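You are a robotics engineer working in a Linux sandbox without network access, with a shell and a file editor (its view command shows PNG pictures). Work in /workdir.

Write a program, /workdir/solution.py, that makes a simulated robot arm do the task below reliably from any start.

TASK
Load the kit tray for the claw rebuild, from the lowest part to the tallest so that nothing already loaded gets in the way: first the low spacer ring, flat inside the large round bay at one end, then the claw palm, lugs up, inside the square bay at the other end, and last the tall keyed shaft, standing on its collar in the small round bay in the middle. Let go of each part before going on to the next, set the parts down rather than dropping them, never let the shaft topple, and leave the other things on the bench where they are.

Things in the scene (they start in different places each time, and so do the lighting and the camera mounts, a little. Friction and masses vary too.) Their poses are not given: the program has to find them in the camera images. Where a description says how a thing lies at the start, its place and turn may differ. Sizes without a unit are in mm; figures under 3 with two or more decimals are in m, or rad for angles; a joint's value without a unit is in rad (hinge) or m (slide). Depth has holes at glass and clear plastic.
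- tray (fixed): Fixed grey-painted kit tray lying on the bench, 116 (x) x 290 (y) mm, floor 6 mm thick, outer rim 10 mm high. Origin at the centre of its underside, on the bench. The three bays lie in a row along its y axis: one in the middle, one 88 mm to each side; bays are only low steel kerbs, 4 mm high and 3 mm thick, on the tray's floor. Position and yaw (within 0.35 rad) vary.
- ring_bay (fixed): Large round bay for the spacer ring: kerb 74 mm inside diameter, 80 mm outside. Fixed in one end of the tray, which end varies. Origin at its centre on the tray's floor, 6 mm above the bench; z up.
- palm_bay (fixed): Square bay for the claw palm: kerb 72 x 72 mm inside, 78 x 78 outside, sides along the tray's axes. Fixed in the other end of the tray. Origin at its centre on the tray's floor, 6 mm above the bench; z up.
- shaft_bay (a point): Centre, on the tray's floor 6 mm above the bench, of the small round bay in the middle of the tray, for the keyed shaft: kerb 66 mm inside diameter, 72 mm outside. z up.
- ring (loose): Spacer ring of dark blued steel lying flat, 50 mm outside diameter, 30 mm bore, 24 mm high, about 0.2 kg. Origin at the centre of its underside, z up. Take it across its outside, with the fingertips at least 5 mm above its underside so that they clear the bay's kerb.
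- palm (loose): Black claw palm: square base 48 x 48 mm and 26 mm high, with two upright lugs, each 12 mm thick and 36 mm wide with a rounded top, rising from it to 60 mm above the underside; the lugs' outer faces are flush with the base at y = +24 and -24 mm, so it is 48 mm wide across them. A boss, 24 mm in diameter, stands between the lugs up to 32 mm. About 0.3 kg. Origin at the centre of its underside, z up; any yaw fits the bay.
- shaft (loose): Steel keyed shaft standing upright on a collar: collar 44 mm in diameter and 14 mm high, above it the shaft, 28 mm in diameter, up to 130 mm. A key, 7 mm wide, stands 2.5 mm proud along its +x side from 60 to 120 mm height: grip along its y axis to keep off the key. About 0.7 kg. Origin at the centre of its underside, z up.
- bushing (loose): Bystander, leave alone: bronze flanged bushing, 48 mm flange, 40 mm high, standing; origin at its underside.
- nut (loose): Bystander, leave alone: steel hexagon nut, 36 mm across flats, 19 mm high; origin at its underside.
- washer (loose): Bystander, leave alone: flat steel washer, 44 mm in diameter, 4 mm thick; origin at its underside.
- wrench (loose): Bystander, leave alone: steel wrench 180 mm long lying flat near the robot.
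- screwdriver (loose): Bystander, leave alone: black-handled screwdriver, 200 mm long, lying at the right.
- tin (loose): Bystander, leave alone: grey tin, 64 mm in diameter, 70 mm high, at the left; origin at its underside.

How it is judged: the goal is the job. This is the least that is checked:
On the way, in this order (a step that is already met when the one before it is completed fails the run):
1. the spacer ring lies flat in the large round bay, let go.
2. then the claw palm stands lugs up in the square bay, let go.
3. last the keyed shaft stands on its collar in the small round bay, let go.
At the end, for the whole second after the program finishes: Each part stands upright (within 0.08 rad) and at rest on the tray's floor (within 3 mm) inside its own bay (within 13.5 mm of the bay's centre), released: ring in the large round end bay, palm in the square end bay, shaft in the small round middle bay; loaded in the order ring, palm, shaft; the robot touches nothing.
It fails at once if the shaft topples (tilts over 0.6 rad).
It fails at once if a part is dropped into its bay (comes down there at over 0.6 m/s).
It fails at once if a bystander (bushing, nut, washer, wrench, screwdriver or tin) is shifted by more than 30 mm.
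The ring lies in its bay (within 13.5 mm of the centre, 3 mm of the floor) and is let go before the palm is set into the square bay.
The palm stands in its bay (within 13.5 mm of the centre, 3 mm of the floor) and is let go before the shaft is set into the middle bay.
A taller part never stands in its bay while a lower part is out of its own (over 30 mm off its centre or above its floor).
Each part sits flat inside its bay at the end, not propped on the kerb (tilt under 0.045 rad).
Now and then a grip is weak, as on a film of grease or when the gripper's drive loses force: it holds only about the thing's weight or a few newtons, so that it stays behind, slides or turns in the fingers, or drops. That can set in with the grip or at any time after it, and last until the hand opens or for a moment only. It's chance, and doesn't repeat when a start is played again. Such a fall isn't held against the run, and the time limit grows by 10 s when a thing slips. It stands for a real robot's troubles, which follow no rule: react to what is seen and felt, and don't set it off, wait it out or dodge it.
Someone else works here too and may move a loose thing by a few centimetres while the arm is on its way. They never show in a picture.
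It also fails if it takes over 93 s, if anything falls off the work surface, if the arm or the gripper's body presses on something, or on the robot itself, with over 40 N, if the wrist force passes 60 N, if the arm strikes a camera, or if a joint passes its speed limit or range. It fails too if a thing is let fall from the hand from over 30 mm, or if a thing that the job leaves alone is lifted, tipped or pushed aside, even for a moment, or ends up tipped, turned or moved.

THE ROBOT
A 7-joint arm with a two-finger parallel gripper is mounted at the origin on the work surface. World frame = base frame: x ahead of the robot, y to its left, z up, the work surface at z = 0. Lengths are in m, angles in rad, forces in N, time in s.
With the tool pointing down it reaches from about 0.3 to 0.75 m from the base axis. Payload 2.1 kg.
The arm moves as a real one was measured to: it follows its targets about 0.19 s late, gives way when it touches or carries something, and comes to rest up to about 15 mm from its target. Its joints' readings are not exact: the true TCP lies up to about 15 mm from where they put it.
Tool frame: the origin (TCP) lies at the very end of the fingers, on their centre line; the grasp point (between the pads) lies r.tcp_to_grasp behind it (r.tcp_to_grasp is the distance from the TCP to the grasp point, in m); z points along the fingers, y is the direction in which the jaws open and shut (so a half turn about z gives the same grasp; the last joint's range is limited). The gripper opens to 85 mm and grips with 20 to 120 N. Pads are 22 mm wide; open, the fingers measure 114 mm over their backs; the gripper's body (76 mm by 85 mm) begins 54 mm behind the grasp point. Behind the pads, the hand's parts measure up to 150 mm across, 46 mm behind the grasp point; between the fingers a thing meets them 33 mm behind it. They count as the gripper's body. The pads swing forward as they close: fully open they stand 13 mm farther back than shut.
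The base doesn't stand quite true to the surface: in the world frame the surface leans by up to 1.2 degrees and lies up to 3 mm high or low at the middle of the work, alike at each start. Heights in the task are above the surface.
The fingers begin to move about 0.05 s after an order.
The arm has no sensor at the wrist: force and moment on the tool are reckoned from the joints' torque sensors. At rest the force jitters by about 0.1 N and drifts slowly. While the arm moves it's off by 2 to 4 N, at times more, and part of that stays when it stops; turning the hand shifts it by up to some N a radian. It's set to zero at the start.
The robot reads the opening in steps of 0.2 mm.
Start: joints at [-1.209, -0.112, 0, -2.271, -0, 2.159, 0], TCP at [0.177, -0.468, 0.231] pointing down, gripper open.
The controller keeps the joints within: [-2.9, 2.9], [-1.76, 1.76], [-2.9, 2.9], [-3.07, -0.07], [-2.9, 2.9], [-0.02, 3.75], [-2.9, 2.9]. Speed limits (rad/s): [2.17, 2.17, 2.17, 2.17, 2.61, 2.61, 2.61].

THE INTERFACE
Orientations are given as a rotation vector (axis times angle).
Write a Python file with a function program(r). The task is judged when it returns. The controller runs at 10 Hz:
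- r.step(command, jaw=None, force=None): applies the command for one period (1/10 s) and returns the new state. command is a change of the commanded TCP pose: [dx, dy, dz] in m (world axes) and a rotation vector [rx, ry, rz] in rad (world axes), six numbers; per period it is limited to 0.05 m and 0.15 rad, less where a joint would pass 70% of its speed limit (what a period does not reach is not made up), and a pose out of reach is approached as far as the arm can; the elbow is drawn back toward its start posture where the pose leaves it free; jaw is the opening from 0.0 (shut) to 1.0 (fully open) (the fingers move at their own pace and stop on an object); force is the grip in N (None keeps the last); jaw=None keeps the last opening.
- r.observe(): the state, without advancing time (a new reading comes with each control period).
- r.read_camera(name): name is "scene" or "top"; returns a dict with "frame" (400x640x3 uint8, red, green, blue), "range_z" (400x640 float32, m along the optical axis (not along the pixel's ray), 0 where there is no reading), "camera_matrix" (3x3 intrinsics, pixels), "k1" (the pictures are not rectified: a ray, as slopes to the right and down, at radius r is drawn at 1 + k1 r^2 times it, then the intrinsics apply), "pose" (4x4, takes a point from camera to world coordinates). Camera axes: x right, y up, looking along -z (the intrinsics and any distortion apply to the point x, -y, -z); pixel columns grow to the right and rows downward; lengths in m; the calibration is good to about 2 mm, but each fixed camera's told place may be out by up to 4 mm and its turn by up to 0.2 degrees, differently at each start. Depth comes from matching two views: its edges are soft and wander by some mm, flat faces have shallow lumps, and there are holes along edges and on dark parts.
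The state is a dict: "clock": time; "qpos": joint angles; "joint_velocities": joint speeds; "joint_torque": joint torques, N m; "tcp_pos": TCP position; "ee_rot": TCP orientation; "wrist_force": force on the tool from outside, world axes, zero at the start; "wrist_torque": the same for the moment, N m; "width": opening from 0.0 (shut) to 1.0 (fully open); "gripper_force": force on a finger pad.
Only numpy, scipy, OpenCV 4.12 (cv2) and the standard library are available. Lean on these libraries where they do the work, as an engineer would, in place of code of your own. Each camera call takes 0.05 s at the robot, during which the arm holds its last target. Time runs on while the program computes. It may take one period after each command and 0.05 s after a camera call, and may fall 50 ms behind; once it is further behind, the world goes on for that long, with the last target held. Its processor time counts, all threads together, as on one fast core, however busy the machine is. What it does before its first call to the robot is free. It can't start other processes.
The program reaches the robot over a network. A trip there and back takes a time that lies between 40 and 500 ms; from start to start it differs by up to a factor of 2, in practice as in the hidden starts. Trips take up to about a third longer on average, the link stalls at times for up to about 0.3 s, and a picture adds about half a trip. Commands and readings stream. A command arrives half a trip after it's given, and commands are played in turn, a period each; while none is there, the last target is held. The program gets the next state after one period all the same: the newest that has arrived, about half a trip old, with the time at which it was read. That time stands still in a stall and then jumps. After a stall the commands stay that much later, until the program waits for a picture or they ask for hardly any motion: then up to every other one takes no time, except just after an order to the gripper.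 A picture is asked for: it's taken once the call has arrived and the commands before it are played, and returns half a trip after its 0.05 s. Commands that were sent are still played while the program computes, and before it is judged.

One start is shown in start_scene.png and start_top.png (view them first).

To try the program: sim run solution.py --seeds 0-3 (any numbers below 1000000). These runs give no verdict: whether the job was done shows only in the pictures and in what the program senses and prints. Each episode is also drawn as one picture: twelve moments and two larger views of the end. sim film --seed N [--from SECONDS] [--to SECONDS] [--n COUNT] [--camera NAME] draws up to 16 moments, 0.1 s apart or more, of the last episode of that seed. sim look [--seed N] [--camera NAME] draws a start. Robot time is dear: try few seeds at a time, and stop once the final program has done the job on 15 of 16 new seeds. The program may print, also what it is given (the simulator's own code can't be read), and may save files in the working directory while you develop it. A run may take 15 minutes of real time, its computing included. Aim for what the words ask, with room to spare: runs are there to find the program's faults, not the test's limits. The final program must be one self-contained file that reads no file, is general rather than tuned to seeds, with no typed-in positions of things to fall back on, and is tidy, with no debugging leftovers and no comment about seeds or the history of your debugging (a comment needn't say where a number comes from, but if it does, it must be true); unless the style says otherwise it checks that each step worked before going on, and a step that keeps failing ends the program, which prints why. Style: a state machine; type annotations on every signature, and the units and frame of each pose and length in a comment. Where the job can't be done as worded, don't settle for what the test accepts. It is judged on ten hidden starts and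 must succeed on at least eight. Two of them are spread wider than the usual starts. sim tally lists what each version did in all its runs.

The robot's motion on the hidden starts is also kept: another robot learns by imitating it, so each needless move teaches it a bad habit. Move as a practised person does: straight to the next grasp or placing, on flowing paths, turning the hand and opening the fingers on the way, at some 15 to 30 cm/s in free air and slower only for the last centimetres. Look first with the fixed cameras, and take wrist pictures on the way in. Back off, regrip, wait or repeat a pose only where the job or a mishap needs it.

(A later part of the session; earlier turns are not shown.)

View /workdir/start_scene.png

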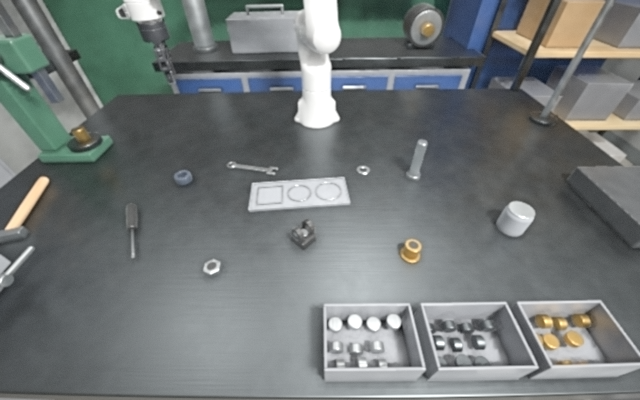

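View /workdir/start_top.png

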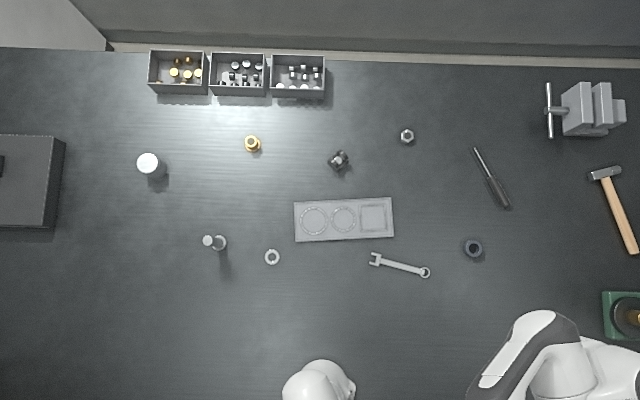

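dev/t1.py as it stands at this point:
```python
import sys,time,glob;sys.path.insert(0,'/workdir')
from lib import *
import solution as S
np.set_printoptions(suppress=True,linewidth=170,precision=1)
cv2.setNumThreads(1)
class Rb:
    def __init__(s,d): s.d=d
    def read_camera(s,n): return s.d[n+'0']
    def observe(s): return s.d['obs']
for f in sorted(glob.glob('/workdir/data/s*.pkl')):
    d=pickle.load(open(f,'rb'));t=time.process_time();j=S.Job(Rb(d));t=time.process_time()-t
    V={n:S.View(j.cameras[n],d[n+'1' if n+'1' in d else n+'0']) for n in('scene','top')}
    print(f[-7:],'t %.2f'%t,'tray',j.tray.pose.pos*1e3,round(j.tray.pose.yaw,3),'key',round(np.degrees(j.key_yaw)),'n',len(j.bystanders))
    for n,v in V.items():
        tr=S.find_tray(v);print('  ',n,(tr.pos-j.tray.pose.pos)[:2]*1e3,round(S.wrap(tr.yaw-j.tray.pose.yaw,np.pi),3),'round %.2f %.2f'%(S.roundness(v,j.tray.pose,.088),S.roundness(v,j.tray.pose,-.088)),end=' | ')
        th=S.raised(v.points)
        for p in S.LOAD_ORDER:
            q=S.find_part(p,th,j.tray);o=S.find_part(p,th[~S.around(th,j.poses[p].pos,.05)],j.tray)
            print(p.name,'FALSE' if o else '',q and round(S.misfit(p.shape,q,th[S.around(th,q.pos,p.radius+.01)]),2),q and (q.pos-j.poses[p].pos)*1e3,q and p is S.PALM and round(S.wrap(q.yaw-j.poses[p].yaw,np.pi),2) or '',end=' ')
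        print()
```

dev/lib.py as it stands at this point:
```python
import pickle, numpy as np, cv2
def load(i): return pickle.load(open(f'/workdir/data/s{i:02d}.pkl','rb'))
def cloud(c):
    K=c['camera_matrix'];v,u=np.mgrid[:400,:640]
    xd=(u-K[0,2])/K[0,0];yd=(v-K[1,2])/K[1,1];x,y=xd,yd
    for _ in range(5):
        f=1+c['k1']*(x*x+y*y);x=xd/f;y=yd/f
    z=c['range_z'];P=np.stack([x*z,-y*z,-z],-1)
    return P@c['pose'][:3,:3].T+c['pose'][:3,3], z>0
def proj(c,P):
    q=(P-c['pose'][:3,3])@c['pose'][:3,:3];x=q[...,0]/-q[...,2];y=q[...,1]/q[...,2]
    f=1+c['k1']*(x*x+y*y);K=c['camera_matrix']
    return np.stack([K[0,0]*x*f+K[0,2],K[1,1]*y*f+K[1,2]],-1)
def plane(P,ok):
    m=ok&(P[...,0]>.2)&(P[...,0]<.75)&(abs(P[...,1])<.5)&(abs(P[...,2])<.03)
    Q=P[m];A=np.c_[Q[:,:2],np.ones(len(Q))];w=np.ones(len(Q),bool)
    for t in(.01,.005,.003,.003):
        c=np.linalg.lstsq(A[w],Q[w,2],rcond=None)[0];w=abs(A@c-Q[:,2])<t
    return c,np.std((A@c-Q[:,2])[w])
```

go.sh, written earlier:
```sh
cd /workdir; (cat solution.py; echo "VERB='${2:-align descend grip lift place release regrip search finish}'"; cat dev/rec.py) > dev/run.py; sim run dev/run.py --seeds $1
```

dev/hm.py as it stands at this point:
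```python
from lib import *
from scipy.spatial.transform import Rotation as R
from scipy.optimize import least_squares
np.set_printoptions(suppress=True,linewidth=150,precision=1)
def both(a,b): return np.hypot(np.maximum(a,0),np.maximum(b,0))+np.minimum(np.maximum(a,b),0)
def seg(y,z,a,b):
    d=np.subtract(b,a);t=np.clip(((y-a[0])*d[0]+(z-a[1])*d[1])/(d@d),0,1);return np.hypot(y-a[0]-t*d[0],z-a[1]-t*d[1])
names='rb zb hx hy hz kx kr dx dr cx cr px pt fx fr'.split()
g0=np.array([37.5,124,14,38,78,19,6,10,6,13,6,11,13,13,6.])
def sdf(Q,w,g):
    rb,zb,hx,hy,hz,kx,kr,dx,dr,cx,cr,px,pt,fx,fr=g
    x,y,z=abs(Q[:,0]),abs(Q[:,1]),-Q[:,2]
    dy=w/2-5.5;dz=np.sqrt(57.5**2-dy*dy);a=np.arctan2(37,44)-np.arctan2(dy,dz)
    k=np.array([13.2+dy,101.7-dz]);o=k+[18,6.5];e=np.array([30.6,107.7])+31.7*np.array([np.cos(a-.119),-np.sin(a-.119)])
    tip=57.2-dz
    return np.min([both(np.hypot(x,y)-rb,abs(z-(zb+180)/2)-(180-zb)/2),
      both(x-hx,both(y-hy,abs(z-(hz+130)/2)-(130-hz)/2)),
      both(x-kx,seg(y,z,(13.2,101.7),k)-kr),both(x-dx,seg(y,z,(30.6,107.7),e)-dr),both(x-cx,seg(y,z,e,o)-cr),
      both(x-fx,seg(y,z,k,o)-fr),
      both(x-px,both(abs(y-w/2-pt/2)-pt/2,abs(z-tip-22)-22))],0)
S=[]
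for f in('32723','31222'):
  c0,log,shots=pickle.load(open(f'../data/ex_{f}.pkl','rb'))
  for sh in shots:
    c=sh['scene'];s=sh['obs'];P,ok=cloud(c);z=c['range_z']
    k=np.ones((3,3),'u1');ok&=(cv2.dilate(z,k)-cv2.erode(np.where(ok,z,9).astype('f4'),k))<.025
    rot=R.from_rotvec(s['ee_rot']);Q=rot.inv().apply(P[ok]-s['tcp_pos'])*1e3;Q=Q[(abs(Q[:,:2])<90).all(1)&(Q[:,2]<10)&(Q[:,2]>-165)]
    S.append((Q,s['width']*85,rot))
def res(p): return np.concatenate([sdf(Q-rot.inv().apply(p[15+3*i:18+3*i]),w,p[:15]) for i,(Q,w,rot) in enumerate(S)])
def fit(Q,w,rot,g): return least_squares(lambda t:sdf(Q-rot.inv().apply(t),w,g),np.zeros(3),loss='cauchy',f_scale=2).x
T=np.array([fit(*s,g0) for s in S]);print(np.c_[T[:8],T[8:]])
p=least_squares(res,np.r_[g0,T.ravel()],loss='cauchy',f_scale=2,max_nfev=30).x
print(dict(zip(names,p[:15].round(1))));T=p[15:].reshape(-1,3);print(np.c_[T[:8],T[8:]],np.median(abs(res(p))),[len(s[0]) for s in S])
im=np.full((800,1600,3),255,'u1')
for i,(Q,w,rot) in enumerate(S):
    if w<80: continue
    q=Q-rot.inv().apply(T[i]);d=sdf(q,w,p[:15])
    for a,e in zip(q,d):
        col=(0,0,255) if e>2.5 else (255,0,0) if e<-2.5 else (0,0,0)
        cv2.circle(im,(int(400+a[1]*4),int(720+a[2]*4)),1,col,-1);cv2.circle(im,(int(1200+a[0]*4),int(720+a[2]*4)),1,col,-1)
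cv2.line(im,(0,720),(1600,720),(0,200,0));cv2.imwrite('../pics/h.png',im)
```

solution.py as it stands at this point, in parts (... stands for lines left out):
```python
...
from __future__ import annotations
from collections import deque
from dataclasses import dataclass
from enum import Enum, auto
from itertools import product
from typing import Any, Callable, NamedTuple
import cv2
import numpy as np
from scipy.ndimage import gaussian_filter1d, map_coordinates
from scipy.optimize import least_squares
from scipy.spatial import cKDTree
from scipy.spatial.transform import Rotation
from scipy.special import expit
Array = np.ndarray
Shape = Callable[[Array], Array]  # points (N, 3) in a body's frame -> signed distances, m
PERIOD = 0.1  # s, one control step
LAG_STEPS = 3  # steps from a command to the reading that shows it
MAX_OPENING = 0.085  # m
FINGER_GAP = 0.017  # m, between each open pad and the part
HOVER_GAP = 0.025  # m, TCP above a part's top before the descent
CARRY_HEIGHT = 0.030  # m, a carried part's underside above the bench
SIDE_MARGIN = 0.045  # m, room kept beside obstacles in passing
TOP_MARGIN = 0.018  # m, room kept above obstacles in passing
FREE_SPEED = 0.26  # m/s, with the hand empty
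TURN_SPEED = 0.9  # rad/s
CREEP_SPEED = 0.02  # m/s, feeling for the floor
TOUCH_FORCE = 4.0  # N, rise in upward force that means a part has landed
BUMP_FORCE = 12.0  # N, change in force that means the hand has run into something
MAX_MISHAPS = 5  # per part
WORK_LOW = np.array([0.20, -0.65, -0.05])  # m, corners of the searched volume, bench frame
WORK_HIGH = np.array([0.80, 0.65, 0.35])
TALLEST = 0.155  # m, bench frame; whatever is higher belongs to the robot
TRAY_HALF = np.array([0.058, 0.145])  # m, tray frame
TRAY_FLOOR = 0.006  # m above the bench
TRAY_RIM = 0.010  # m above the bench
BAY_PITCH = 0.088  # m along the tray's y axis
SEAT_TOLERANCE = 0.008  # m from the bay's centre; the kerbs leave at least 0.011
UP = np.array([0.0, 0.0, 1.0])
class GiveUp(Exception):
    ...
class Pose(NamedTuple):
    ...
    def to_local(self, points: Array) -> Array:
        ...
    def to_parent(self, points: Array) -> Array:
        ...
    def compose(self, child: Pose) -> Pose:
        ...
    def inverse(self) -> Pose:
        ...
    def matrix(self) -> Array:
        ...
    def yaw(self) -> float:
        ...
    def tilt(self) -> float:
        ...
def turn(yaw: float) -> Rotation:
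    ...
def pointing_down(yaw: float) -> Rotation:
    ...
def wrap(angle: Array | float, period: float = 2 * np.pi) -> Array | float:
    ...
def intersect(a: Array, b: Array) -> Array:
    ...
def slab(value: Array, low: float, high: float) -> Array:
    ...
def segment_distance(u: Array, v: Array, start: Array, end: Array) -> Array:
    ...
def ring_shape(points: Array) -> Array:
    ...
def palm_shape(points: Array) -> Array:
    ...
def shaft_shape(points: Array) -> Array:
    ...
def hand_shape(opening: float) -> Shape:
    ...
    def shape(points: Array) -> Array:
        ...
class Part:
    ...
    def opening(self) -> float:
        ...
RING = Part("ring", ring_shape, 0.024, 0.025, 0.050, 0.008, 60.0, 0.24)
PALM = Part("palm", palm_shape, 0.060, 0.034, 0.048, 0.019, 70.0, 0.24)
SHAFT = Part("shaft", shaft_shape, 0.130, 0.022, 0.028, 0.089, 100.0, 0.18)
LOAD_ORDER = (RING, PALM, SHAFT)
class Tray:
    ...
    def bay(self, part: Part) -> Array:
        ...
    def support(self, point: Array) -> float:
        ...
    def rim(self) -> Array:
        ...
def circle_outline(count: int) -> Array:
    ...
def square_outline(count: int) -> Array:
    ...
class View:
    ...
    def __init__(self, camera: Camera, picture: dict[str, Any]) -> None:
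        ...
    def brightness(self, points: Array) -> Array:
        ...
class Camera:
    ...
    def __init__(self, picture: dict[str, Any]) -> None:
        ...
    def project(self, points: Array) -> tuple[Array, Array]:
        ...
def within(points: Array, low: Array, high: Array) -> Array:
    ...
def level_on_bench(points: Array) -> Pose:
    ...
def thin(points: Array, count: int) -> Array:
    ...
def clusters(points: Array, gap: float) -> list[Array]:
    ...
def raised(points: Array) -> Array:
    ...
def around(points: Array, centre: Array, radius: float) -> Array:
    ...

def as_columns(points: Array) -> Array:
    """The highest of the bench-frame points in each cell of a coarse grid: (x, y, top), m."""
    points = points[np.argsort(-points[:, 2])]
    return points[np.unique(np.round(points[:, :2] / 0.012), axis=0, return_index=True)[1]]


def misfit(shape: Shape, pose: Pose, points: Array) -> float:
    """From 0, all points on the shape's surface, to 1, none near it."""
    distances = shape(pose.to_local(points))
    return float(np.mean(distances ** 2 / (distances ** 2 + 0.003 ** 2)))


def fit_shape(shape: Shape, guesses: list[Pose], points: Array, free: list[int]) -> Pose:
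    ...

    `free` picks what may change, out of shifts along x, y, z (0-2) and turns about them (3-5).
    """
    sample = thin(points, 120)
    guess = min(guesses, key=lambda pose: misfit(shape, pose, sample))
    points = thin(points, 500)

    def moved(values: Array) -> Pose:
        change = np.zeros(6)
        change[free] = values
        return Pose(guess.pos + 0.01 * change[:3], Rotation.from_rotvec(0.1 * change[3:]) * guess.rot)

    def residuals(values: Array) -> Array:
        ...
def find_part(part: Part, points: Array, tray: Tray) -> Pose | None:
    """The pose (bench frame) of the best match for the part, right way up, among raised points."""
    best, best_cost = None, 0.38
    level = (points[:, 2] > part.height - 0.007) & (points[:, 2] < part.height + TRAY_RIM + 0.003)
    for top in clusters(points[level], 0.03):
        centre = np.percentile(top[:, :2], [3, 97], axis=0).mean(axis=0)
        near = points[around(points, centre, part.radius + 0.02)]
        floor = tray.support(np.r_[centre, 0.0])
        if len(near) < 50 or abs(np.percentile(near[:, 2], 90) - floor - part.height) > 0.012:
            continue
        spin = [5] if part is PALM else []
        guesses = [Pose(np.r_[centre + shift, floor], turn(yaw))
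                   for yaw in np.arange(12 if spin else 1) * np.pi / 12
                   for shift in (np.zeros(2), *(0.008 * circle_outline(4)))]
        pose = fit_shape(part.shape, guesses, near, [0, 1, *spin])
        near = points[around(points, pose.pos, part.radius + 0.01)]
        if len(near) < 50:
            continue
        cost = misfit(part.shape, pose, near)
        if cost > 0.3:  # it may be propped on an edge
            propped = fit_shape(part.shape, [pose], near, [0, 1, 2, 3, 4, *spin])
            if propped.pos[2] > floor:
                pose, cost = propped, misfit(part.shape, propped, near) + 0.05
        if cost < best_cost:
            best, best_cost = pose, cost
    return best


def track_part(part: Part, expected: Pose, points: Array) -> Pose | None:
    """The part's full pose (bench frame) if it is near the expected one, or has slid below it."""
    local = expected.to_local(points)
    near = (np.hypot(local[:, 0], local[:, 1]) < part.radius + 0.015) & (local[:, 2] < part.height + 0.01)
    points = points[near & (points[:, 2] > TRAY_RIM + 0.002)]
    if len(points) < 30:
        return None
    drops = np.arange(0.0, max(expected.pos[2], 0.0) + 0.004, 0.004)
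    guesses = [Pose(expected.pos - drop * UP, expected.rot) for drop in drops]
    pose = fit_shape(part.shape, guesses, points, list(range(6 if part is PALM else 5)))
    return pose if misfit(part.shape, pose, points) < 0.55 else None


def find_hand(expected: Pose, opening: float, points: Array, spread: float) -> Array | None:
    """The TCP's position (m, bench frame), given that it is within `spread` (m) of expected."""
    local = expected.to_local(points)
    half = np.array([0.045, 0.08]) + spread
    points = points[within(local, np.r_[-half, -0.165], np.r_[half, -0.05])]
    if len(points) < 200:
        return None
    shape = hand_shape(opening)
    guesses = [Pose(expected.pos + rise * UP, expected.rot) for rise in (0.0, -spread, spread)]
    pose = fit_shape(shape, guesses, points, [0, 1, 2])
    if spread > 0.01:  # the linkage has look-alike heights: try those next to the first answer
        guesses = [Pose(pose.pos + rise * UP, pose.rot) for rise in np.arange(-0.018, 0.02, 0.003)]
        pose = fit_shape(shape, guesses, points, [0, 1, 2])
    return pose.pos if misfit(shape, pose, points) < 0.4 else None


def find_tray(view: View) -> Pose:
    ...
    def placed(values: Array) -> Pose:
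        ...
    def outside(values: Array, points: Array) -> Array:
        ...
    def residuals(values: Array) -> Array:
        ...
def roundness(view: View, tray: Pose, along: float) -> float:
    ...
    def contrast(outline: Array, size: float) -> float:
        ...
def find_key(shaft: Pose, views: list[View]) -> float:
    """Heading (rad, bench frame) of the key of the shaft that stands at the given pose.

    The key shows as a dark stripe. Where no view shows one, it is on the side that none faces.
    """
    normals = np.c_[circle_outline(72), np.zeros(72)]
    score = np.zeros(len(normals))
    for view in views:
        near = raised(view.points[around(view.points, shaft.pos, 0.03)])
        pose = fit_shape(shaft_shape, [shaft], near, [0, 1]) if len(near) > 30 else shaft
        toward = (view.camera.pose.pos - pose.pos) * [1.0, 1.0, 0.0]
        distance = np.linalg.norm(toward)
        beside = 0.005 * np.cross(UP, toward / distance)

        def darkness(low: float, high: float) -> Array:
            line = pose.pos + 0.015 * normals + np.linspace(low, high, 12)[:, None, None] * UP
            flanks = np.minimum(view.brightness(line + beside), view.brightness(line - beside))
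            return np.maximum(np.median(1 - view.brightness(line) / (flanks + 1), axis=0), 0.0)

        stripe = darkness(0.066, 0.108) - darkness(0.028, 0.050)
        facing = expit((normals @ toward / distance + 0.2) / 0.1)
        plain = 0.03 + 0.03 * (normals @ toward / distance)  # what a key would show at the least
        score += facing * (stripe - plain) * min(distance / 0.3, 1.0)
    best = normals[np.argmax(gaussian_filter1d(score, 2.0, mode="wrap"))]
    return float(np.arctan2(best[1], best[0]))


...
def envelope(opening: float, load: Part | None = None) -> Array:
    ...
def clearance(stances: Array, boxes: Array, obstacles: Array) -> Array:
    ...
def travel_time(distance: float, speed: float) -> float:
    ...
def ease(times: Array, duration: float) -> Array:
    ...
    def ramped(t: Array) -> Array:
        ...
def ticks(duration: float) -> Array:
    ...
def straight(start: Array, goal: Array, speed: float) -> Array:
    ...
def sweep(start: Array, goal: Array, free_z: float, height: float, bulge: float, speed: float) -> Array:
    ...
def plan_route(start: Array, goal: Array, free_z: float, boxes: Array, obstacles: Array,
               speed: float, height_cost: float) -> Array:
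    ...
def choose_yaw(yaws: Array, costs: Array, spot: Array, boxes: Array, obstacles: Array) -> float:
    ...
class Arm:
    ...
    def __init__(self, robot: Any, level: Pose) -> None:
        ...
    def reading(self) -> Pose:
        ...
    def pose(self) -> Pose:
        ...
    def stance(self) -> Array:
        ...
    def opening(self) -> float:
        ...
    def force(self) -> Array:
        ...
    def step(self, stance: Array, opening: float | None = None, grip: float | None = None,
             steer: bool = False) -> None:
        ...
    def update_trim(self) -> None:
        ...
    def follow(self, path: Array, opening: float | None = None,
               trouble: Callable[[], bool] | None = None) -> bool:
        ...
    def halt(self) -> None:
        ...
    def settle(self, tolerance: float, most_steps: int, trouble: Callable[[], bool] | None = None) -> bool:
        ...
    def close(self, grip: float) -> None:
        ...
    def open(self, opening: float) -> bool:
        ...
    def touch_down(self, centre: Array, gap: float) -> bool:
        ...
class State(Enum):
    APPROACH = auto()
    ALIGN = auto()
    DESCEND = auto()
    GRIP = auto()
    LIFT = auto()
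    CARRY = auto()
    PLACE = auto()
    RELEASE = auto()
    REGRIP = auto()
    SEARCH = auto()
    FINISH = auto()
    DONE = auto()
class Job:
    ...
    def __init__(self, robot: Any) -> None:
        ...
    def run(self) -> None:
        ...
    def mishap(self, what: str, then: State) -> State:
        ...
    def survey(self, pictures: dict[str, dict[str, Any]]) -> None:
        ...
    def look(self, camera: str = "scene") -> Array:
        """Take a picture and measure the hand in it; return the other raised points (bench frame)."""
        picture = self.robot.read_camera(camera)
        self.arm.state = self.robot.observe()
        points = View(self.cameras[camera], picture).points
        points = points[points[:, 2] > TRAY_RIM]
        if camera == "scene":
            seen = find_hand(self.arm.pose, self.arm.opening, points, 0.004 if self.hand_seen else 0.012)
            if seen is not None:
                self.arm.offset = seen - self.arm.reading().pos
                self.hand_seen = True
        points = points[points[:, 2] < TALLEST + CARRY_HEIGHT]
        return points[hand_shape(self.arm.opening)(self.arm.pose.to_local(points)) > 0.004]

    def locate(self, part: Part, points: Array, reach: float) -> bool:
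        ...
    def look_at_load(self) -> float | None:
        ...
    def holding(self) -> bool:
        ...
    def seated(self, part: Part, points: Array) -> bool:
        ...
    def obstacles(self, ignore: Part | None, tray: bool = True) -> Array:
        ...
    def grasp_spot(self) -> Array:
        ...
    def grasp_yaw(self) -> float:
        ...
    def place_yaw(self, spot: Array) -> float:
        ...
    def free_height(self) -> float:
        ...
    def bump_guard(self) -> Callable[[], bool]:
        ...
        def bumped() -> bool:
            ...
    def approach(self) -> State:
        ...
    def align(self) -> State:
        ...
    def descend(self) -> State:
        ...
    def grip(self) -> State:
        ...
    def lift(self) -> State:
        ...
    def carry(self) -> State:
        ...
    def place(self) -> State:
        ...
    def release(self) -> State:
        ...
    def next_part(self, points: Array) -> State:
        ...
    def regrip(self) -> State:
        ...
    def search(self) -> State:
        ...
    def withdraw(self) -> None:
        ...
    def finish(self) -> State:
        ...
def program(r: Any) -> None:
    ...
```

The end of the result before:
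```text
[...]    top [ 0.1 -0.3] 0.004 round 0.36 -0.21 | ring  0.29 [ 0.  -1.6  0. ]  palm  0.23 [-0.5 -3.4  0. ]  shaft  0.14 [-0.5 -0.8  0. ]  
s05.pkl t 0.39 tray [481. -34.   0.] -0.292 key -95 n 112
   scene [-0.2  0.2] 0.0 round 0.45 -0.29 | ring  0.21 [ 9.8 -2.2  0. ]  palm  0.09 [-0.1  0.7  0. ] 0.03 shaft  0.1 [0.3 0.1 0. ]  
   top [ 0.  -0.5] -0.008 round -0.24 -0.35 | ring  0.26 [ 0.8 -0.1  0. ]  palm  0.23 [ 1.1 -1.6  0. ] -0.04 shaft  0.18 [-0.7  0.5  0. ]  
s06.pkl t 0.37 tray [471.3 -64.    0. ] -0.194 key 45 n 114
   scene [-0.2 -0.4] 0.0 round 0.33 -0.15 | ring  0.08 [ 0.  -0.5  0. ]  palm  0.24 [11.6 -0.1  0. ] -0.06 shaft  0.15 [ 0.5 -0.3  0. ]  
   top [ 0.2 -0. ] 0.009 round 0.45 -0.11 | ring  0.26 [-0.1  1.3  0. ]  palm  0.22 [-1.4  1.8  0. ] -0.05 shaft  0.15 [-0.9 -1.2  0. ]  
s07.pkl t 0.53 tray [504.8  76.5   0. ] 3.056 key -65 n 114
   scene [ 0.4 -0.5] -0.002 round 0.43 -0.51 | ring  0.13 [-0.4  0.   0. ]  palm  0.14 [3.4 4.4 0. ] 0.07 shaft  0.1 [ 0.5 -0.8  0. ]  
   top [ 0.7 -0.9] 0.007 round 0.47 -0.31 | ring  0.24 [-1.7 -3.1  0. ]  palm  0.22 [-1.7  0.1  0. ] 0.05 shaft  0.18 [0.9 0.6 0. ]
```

```bash
cd /workdir; cat > dev/ed.py <<'E'
s=open('/workdir/solution.py').read()
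def rep(a,b):
    global s
    assert s.count(a)==1,(s.count(a),a); s=s.replace(a,b)
def between(a,b,new):
    global s
    i=s.index(a);j=s.index(b,i);s=s[:i]+new+s[j:]
def save(): open('/workdir/solution.py','w').write(s)
E
cd dev; python3 - <<'E'
from ed import *
between('def misfit(','    def moved(','''def mismatch(distances: Array) -> Array:
    """From 0, all the distances (m, last axis) nil, to 1, none of them small."""
    return np.mean(distances ** 2 / (distances ** 2 + 0.003 ** 2), axis=-1)


def misfit(shape: Shape, pose: Pose, points: Array) -> float:
    return float(mismatch(shape(pose.to_local(points))))


def search_shape(shape: Shape, guesses: list[Pose], points: Array, low: Array, high: Array) -> Pose:
    """The best fitting of the guesses, each tried over a grid of shifts (m, bench axes)."""
    step = 0.0035
    axes = [step * np.arange(round(a / step), round(b / step) + 1) for a, b in zip(low, high)]
    shifts = np.array(list(product(*axes)))
    shifted = (thin(points, 80) - shifts[:, None]).reshape(-1, 3)
    costs = np.array([mismatch(shape(guess.to_local(shifted)).reshape(len(shifts), -1)) for guess in guesses])
    guess, shift = np.unravel_index(costs.argmin(), costs.shape)
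    return Pose(guesses[guess].pos + shifts[shift], guesses[guess].rot)


def fit_shape(shape: Shape, guess: Pose, points: Array, free: list[int]) -> Pose:
    """Refine a shape's pose on bench-frame points.

    `free` picks what may change, out of shifts along x, y, z (0-2) and turns about them (3-5).
    """
    points = thin(points, 500)

''')
between('        guesses = [Pose(np.r_[centre + shift','        near = points[around(points, pose.pos','''        guesses = [Pose(np.r_[centre, floor], turn(step * np.pi / 12)) for step in range(12 if spin else 1)]
        spread = np.array([0.014, 0.014, 0.0])
        pose = fit_shape(part.shape, search_shape(part.shape, guesses, near, -spread, spread), near,
                         [0, 1, *spin])
''')
rep('fit_shape(part.shape, [pose], near','fit_shape(part.shape, pose, near')
rep('fit_shape(shaft_shape, [shaft], near','fit_shape(shaft_shape, shaft, near')
between('    drops = np.arange','    return pose if misfit','''    guess = search_shape(part.shape, [expected], points, np.array([-0.011, -0.011, -expected.pos[2]]),
                         np.array([0.011, 0.011, 0.004]))
    pose = fit_shape(part.shape, guess, points, list(range(6 if part is PALM else 5)))
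''')
between('    guesses = [Pose(expected.pos + rise','    return pose.pos if','''    guess = search_shape(shape, [expected], points, np.full(3, -spread), np.full(3, spread))
    pose = fit_shape(shape, guess, points, [0, 1, 2])
''')
rep("0.004 if self.hand_seen else 0.012","0.004 if self.hand_seen else 0.018")
save()
E
python3 t1.py; cat > t3.py <<'E'
import sys,time,glob;sys.path.insert(0,'/workdir')
from lib import *
import solution as S
np.set_printoptions(suppress=True,linewidth=170,precision=1)
for f in('32723','31222'):
  c0,log,shots=pickle.load(open(f'../data/ex_{f}.pkl','rb'));cam=S.Camera(c0['scene'])
  for sh in shots:
    s=sh['obs'];t=time.time();v=S.View(cam,sh['scene']);e=cam.level.compose(S.Pose(s['tcp_pos'],S.Rotation.from_rotvec(s['ee_rot'])));t1=time.time()
    p=S.find_hand(e,s['width']*.085,v.points[v.points[:,2]>.01],.018);print((p-e.pos)*1e3,round(t1-t,3),round(time.time()-t1,3))
E
python3 t3.py
```

```text
s00.pkl t 0.73 tray [496.1 -93.1   0. ] 0.056 key 165 n 106
   scene [0.1 0.1] 0.005 round 0.23 -0.17 | ring  0.09 [ 0.1 -0.8  0. ]  palm  0.11 [-0.2 -1.4  0. ] 0.01 shaft  0.09 [-0.4 -1.1  0. ]  
   top [-0.7  0. ] -0.002 round 0.44 -0.06 | ring  0.21 [-0.6  1.2  0. ]  palm  0.19 [0.3 3.2 0. ] -0.01 shaft  0.2 [-1.3  5.1  0. ]  
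s01.pkl t 0.55 tray [ 429.6 -124.9    0. ] -0.339 key 25 n 118
   scene [-0.2 -0.5] -0.0 round 0.33 -0.30 | ring  0.09 [ 0.1 -0.8  0. ]  palm  0.12 [-0.  -0.4  0. ] 0.02 shaft  0.23 [0.2 0.4 0. ]  
   top [-1.4 -0.7] -0.011 round 0.22 -0.20 | ring  0.24 [-0.1  0.5  0. ]  palm  0.17 [ 0.6 -1.2  0. ]  shaft  0.13 [-4.2  0.4  0. ]  
s02.pkl t 0.46 tray [478.9  97.4   0. ] -0.291 key 20 n 115
   scene [0.1 0.4] 0.0 round 0.26 -0.14 | ring  0.09 [-0.2  0.6  0. ]  palm  0.09 [ 0.3 -0.3  0. ] 0.01 shaft  0.13 [-0.8  1.   0. ]  
   top [-0.1 -0.8] 0.001 round 0.37 -0.34 | ring  0.23 [-1.3  0.2  0. ]  palm  0.22 [-3.3 -0.6  0. ] 0.05 shaft  0.24 [ 0.6 -0.5  0. ]  
s03.pkl t 0.47 tray [461.3 -77.9   0. ] 0.317 key -65 n 112
   scene [ 0.1 -0.2] -0.001 round 0.40 -0.28 | ring  0.14 [0.4 0.3 0. ]  palm  0.09 [ 0.1 -1.1  0. ] 0.02 shaft  0.08 [-0.2 -0.   0. ]  
   top [ 0.  -0.4] -0.002 round 0.42 -0.12 | ring  0.25 [-3.7 -1.3  0. ]  palm  0.2 [-1.3  1.   0. ] 0.03 shaft  0.22 [-1.8  4.6  0. ]  
s04.pkl t 0.51 tray [482.1 128.8   0. ] 2.985 key 90 n 117
   scene [0.1 0. ] 0.002 round 0.37 -0.20 | ring  0.12 [ 0.2 -0.2  0. ]  palm  0.08 [-0.   0.8  0. ]  shaft  0.13 [-0.1  1.1  0. ]  
   top [ 0.1 -0.3] 0.004 round 0.36 -0.21 | ring  0.29 [ 1.5 -0.8  0. ]  palm  0.23 [-0.3 -2.8  0. ] -0.04 shaft  0.14 [-0.5 -0.8  0. ]  
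s05.pkl t 0.43 tray [481. -34.   0.] -0.292 key -95 n 112
   scene [-0.2  0.2] 0.0 round 0.45 -0.29 | ring  0.11 [-0.3 -1.3  0. ]  palm  0.09 [-0.1  0.2  0. ] 0.03 shaft  0.1 [0.3 0.1 0. ]  
   top [ 0.  -0.5] -0.008 round -0.24 -0.35 | ring  0.26 [ 0.8 -0.1  0. ]  palm  0.24 [ 0.6 -5.7  0. ] -0.1 shaft  0.18 [-0.6  0.5  0. ]  
s06.pkl t 0.45 tray [471.3 -64.    0. ] -0.194 key 45 n 114
   scene [-0.2 -0.4] 0.0 round 0.33 -0.15 | ring  0.08 [ 0.  -0.5  0. ]  palm  0.08 [-0.1 -0.3  0. ] -0.01 shaft  0.15 [ 0.6 -0.3  0. ]  
   top [ 0.2 -0. ] 0.009 round 0.45 -0.11 | ring  0.25 [0.6 5.6 0. ]  palm  0.22 [-1.4  1.8  0. ] -0.05 shaft  0.15 [-0.9 -1.2  0. ]  
s07.pkl t 0.46 tray [504.8  76.5   0. ] 3.056 key -65 n 114
   scene [ 0.4 -0.5] -0.002 round 0.43 -0.51 | ring  0.13 [-0.4  0.1  0. ]  palm  0.14 [3.2 4.2 0. ] 0.05 shaft  0.1 [ 0.5 -0.8  0. ]  
   top [ 0.7 -0.9] 0.007 round 0.47 -0.31 | ring  0.24 [-1.7 -3.1  0. ]  palm  0.22 [-1.8  0.2  0. ] 0.04 shaft  0.18 [1.  0.6 0. ]  
[-4.2  3.5 -1.4] 0.03 0.186
[-5.6  1.6 -0.5] 0.017 0.178
[-5.4  1.5 -2.2] 0.012 0.151
[-5.6 -1.9  0.4] 0.015 0.188
[-4.1 -3.   0.2] 0.014 0.154
[-5.5 -1.6 -1.3] 0.012 0.201
[-5.6  1.1  1.2] 0.015 0.225
[-6.1  0.3  0.8] 0.015 0.121
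[ -4.4   2.1 -10. ] 0.022 0.124
[-6.   2.9 -8.8] 0.015 0.194
[-5.7  2.5 -9.6] 0.024 0.111
[-6.8 -0.3 -7.5] 0.011 0.099
[-6.  -0.7 -9.3] 0.016 0.132
[-6.   0.9 -9.1] 0.016 0.113
[-6.3  1.8 -8.2] 0.015 0.115
[-6.5  1.7 -8.2] 0.012 0.115
```

```bash
cd /workdir; bash dev/go.sh 0-1
```

```text
seed 0: ran (38.12 s, 0.17 s of it while the program computed)
  peaks (forces smoothed over 0.04 s; joint_speed as a share of its limit): {'wrist_N': 8.37, 'joint_speed': 0.43}
  printed:
    tray [ 429.6 -125.5    0. ] -0.34 {'ring': array([493., 248.]), 'palm': array([618.,  75.]), 'shaft': array([ 400., -452.])} key 0.44
      4.4 ring:align     off [-7.  -3.4  1. ] trk [-4.9 -3.8  0. ] part [ 12.4   6.4 -42. ] tilt 0.00 yaw -0.53 w 83.9 g 0 F [-5.8 -0.3 -1.3]
      5.8 ring:descend   off [-6.7 -3.3  0.6] trk [0.2 1.  0.9] part [-0.6 -1.2 -0.5] tilt 0.00 yaw -0.53 w 83.9 g 0 F [-5.6 -0.7 -0.5]
      6.3 ring:grip      off [-6.7 -3.3  0.6] trk [2.4 2.5 1.9] part [-2.7 -2.7 -1.5] tilt 0.00 yaw -0.53 w 47.6 g 62 F [-4.7 -0.4 -2.6]
      7.1 ring:lift      off [-6.2 -3.1 -1.4] trk [ 9.6  5.4 -9.7] part [-1.8 -1.1 -2.8] tilt 0.05 yaw -0.53 w 47.6 g 62 F [-6.   0.2 -1.8]
     11.5 ring:place     off [-6.9  1.3  1.1] trk [-1.7  0.3  4.7] part [-1.5  0.4 -0.6] tilt 0.06 yaw -0.53 w 47.6 g 62 F [-7.5 -0.2  3. ]
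     12.1 ring:release   off [-6.7  1.3  1.4] trk [-1.   0.5  4.4] part [-2.6 -0.1 -0.4] tilt 0.03 yaw -0.53 w 83.9 g 0 F [-5.2 -0.4 -1. ]
     14.4 palm:align     off [-7.8  0.1 -0.6] trk [-0.9  2.2  0.4] part [  2.3  -0.4 -64.5] tilt 0.00 yaw 0.40 w 81.9 g 0 F [-9.6 -6.8 -0.6]
     16.1 palm:descend   off [-8.  -0.2 -0.1] trk [ 1.1 -1.4  0.6] part [-0.9  1.8 -1. ] tilt 0.00 yaw 0.37 w 81.9 g 0 F [-10.   -5.4  -0.4]
     16.6 palm:grip      off [-8.  -0.2 -0.1] trk [ 3.3 -1.3  1.3] part [-3.2  1.7 -1.7] tilt 0.00 yaw 0.37 w 47.1 g 78 F [-12.4  -4.6  10.9]
     17.5 palm:lift      off [-7.6 -0.9 -3.8] trk [ 10.7   0.1 -12.2] part [-1.7 -2.1 -0.7] tilt 0.04 yaw 0.37 w 47.1 g 76 F [-10.2  -8.1  -4.2]
     21.9 palm:place     off [-6.5  2.7  2.6] trk [ 1.5 -0.2  5.9] part [ 2.2 -0.2  1.7] tilt 0.02 yaw -0.35 w 47.1 g 77 F [-8.7  0.   6.8]
     22.7 palm:release   off [-6.9  2.9  1.3] trk [1.5 1.  2.6] part [ 1.3 -0.2 -0.2] tilt 0.01 yaw -0.35 w 81.9 g 0 F [-6.7 -0.5 -0.4]
     25.5 shaft:align    off [-4.4  3.3 -0.7] trk [-0.4  0.2 -1.3] part [ -1.4  -1.3 -62.6] tilt 0.00 yaw 0.24 w 61.9 g 0 F [-9.5 -5.   0.3]
     27.9 shaft:descend  off [-3.3  3.4 -0.4] trk [ 4.2 -3.4 -1. ] part [-5.3  3.3  0.7] tilt 0.00 yaw 0.24 w 61.9 g 0 F [-10.3  -4.7  -0.3]
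     28.4 shaft:grip     off [-3.3  3.4 -0.4] trk [ 4.6 -3.  -1.6] part [-5.6  2.9  1.3] tilt 0.00 yaw 0.24 w 25.8 g 99 F [-10.4  -5.    0.8]
     29.4 shaft:lift     off [-3.5  2.8 -3.9] trk [  4.6  -1.8 -18.3] part [-5.8  2.   1.5] tilt 0.02 yaw 0.24 w 25.8 g 98 F [-9.4 -5.1 -7.5]
     34.8 shaft:place    off [-6.9  2.4  0.9] trk [ 0.9 -0.4  2.8] part [ 0.7 -1.2 -0.3] tilt 0.04 yaw 0.24 w 25.8 g 99 F [-9.9 -4.8 -2. ]
     35.4 shaft:release  off [-6.1  1.8  0.5] trk [ 3.5 -1.4  3.6] part [ 1.9 -2.4 -1.3] tilt 0.03 yaw 0.24 w 61.9 g 0 F [-9.3 -4.9 -0.8]
     36.7 shaft:finish   off [-4.2  1.   0. ] trk [ 1.4 -2.3  2.7] part [ 0.9 -3.2 -1.2] tilt 0.04 yaw 0.24 w 61.9 g 0 F [-10.4  -4.6  -0.5]
    The ring, the palm and the shaft are seated in their bays.
    log 51689
seed 1: ran (35.89 s, 0.21 s of it while the program computed)
  peaks (forces smoothed over 0.04 s; joint_speed as a share of its limit): {'wrist_N': 8.3, 'joint_speed': 0.43}
  printed:
    tray [461.4 -78.9   0. ] 0.32 {'ring': array([ 471., -444.]), 'palm': array([562., 265.]), 'shaft': array([590.,   1.])} key -1.22
      3.1 ring:align     off [ -5.1   3.8 -10. ] trk [-3.3  5.7  2. ] part [  9.6 -10.  -33. ] tilt 0.00 yaw 0.05 w 83.9 g 0 F [2.  6.9 0.6]
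      4.2 ring:descend   off [-6.1  4.1 -9.1] trk [ 0.  -1.4 -0.2] part [ 0.9  1.1 -0.7] tilt 0.00 yaw 0.05 w 83.9 g 0 F [ 1.7  6.6 -0.9]
      4.7 ring:grip      off [-6.1  4.1 -9.1] trk [ 2.5 -3.   1.8] part [-1.6  2.7 -2.7] tilt 0.00 yaw 0.05 w 47.8 g 63 F [1.3 7.  1.4]
      5.6 ring:lift      off [ -5.5   3.6 -11.9] trk [  7.4  -6.8 -11.3] part [-1.4  2.4 -4.2] tilt 0.03 yaw 0.05 w 47.8 g 62 F [ 2.   6.3 -1.7]
     10.6 ring:place     off [-7.4  1.7 -8.1] trk [-0.1  0.2  5. ] part [ 0.2  0.2 -0.1] tilt 0.03 yaw 0.05 w 47.8 g 63 F [1.3 6.9 4.1]
     11.2 ring:release   off [-7.4  2.  -7.7] trk [ 0.8 -0.3  5.1] part [ 1.7 -2.3 -0.3] tilt 0.04 yaw 0.05 w 83.9 g 0 F [ 3.2  7.  -0.1]
     13.8 palm:align     off [-8.1 -0.7 -9.3] trk [-1.4  1.2  0.8] part [  2.7   3.4 -65.2] tilt 0.00 yaw 1.22 w 81.9 g 0 F [-2.1 10.8 -0.9]
     15.5 palm:descend   off [-7.4 -0.4 -9.7] trk [ 1.4 -0.6  0.9] part [-2.1  0.2 -0.5] tilt 0.00 yaw 1.22 w 81.9 g 0 F [-2.1  9.6 -0.3]
     16.1 palm:grip      off [-7.4 -0.4 -9.7] trk [3.5 0.9 1.5] part [-4.2 -1.3 -1.2] tilt 0.00 yaw 1.22 w 47.1 g 78 F [-5.3  7.1  8.2]
     17.0 palm:lift      off [ -6.7  -0.6 -13.1] trk [  9.9   4.6 -12. ] part [-2.7 -0.5 -1.4] tilt 0.02 yaw 1.22 w 47.1 g 77 F [-2.3  9.4 -2.3]
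     21.9 palm:place     off [-6.7  2.6 -9.3] trk [1.8 0.3 2.9] part [ 2.   0.7 -0.3] tilt 0.02 yaw 0.33 w 47.1 g 77 F [ 1.4  8.2 -0.6]
     22.5 palm:release   off [-6.5  2.9 -9.4] trk [4.5 0.4 4. ] part [ 2.6  0.4 -0.5] tilt 0.04 yaw 0.33 w 81.9 g 0 F [1.4 7.4 0.4]
     25.6 shaft:align    off [-5.8  2.8 -9.4] trk [-0.9  1.7 -0.3] part [  0.1  -1.5 -65.8] tilt 0.00 yaw -1.12 w 61.9 g 0 F [ 1.   0.9 -0.2]
     27.4 shaft:descend  off [ -6.4   2.4 -10.5] trk [ 3.7 -0.6  1.7] part [-3.1  1.  -0.6] tilt 0.00 yaw -1.12 w 61.9 g 0 F [ 0.7  0.8 -0.6]
     27.9 shaft:grip     off [ -6.4   2.4 -10.5] trk [ 5.2 -0.6  2.3] part [-4.5  1.  -1.2] tilt 0.00 yaw -1.12 w 25.8 g 99 F [-0.5  1.   1.9]
     28.7 shaft:lift     off [ -5.8   2.6 -12.7] trk [  7.7  -0.5 -18. ] part [-3.9  1.3 -0.9] tilt 0.01 yaw -1.12 w 25.8 g 99 F [ 0.9  1.3 -6.4]
     32.5 shaft:place    off [-6.4  2.9 -9.5] trk [-3.1 -0.7  4.5] part [ 0.2 -1.4 -1.1] tilt 0.01 yaw -1.12 w 25.8 g 99 F [-0.7  1.2 -0.4]
     33.0 shaft:release  off [-6.5  1.9 -8.7] trk [ 1.6 -1.1  7.5] part [ 1.7 -1.3 -0.5] tilt 0.01 yaw -1.12 w 61.9 g 0 F [0.4 0.7 0.1]
     34.5 shaft:finish   off [-5.4  1.6 -8.3] trk [ 2.5 -0.2  2.6] part [ 1.4 -0.6 -0. ] tilt 0.02 yaw -1.12 w 61.9 g 0 F [ 0.6 -0.2  0.6]
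    The ring, the palm and the shaft are seated in their bays.
    log 53581
seed 0 drawn, picture: /workdir/pics/film_12_0.png
seed 1 drawn, picture: /workdir/pics/film_12_1.png
2 run
```

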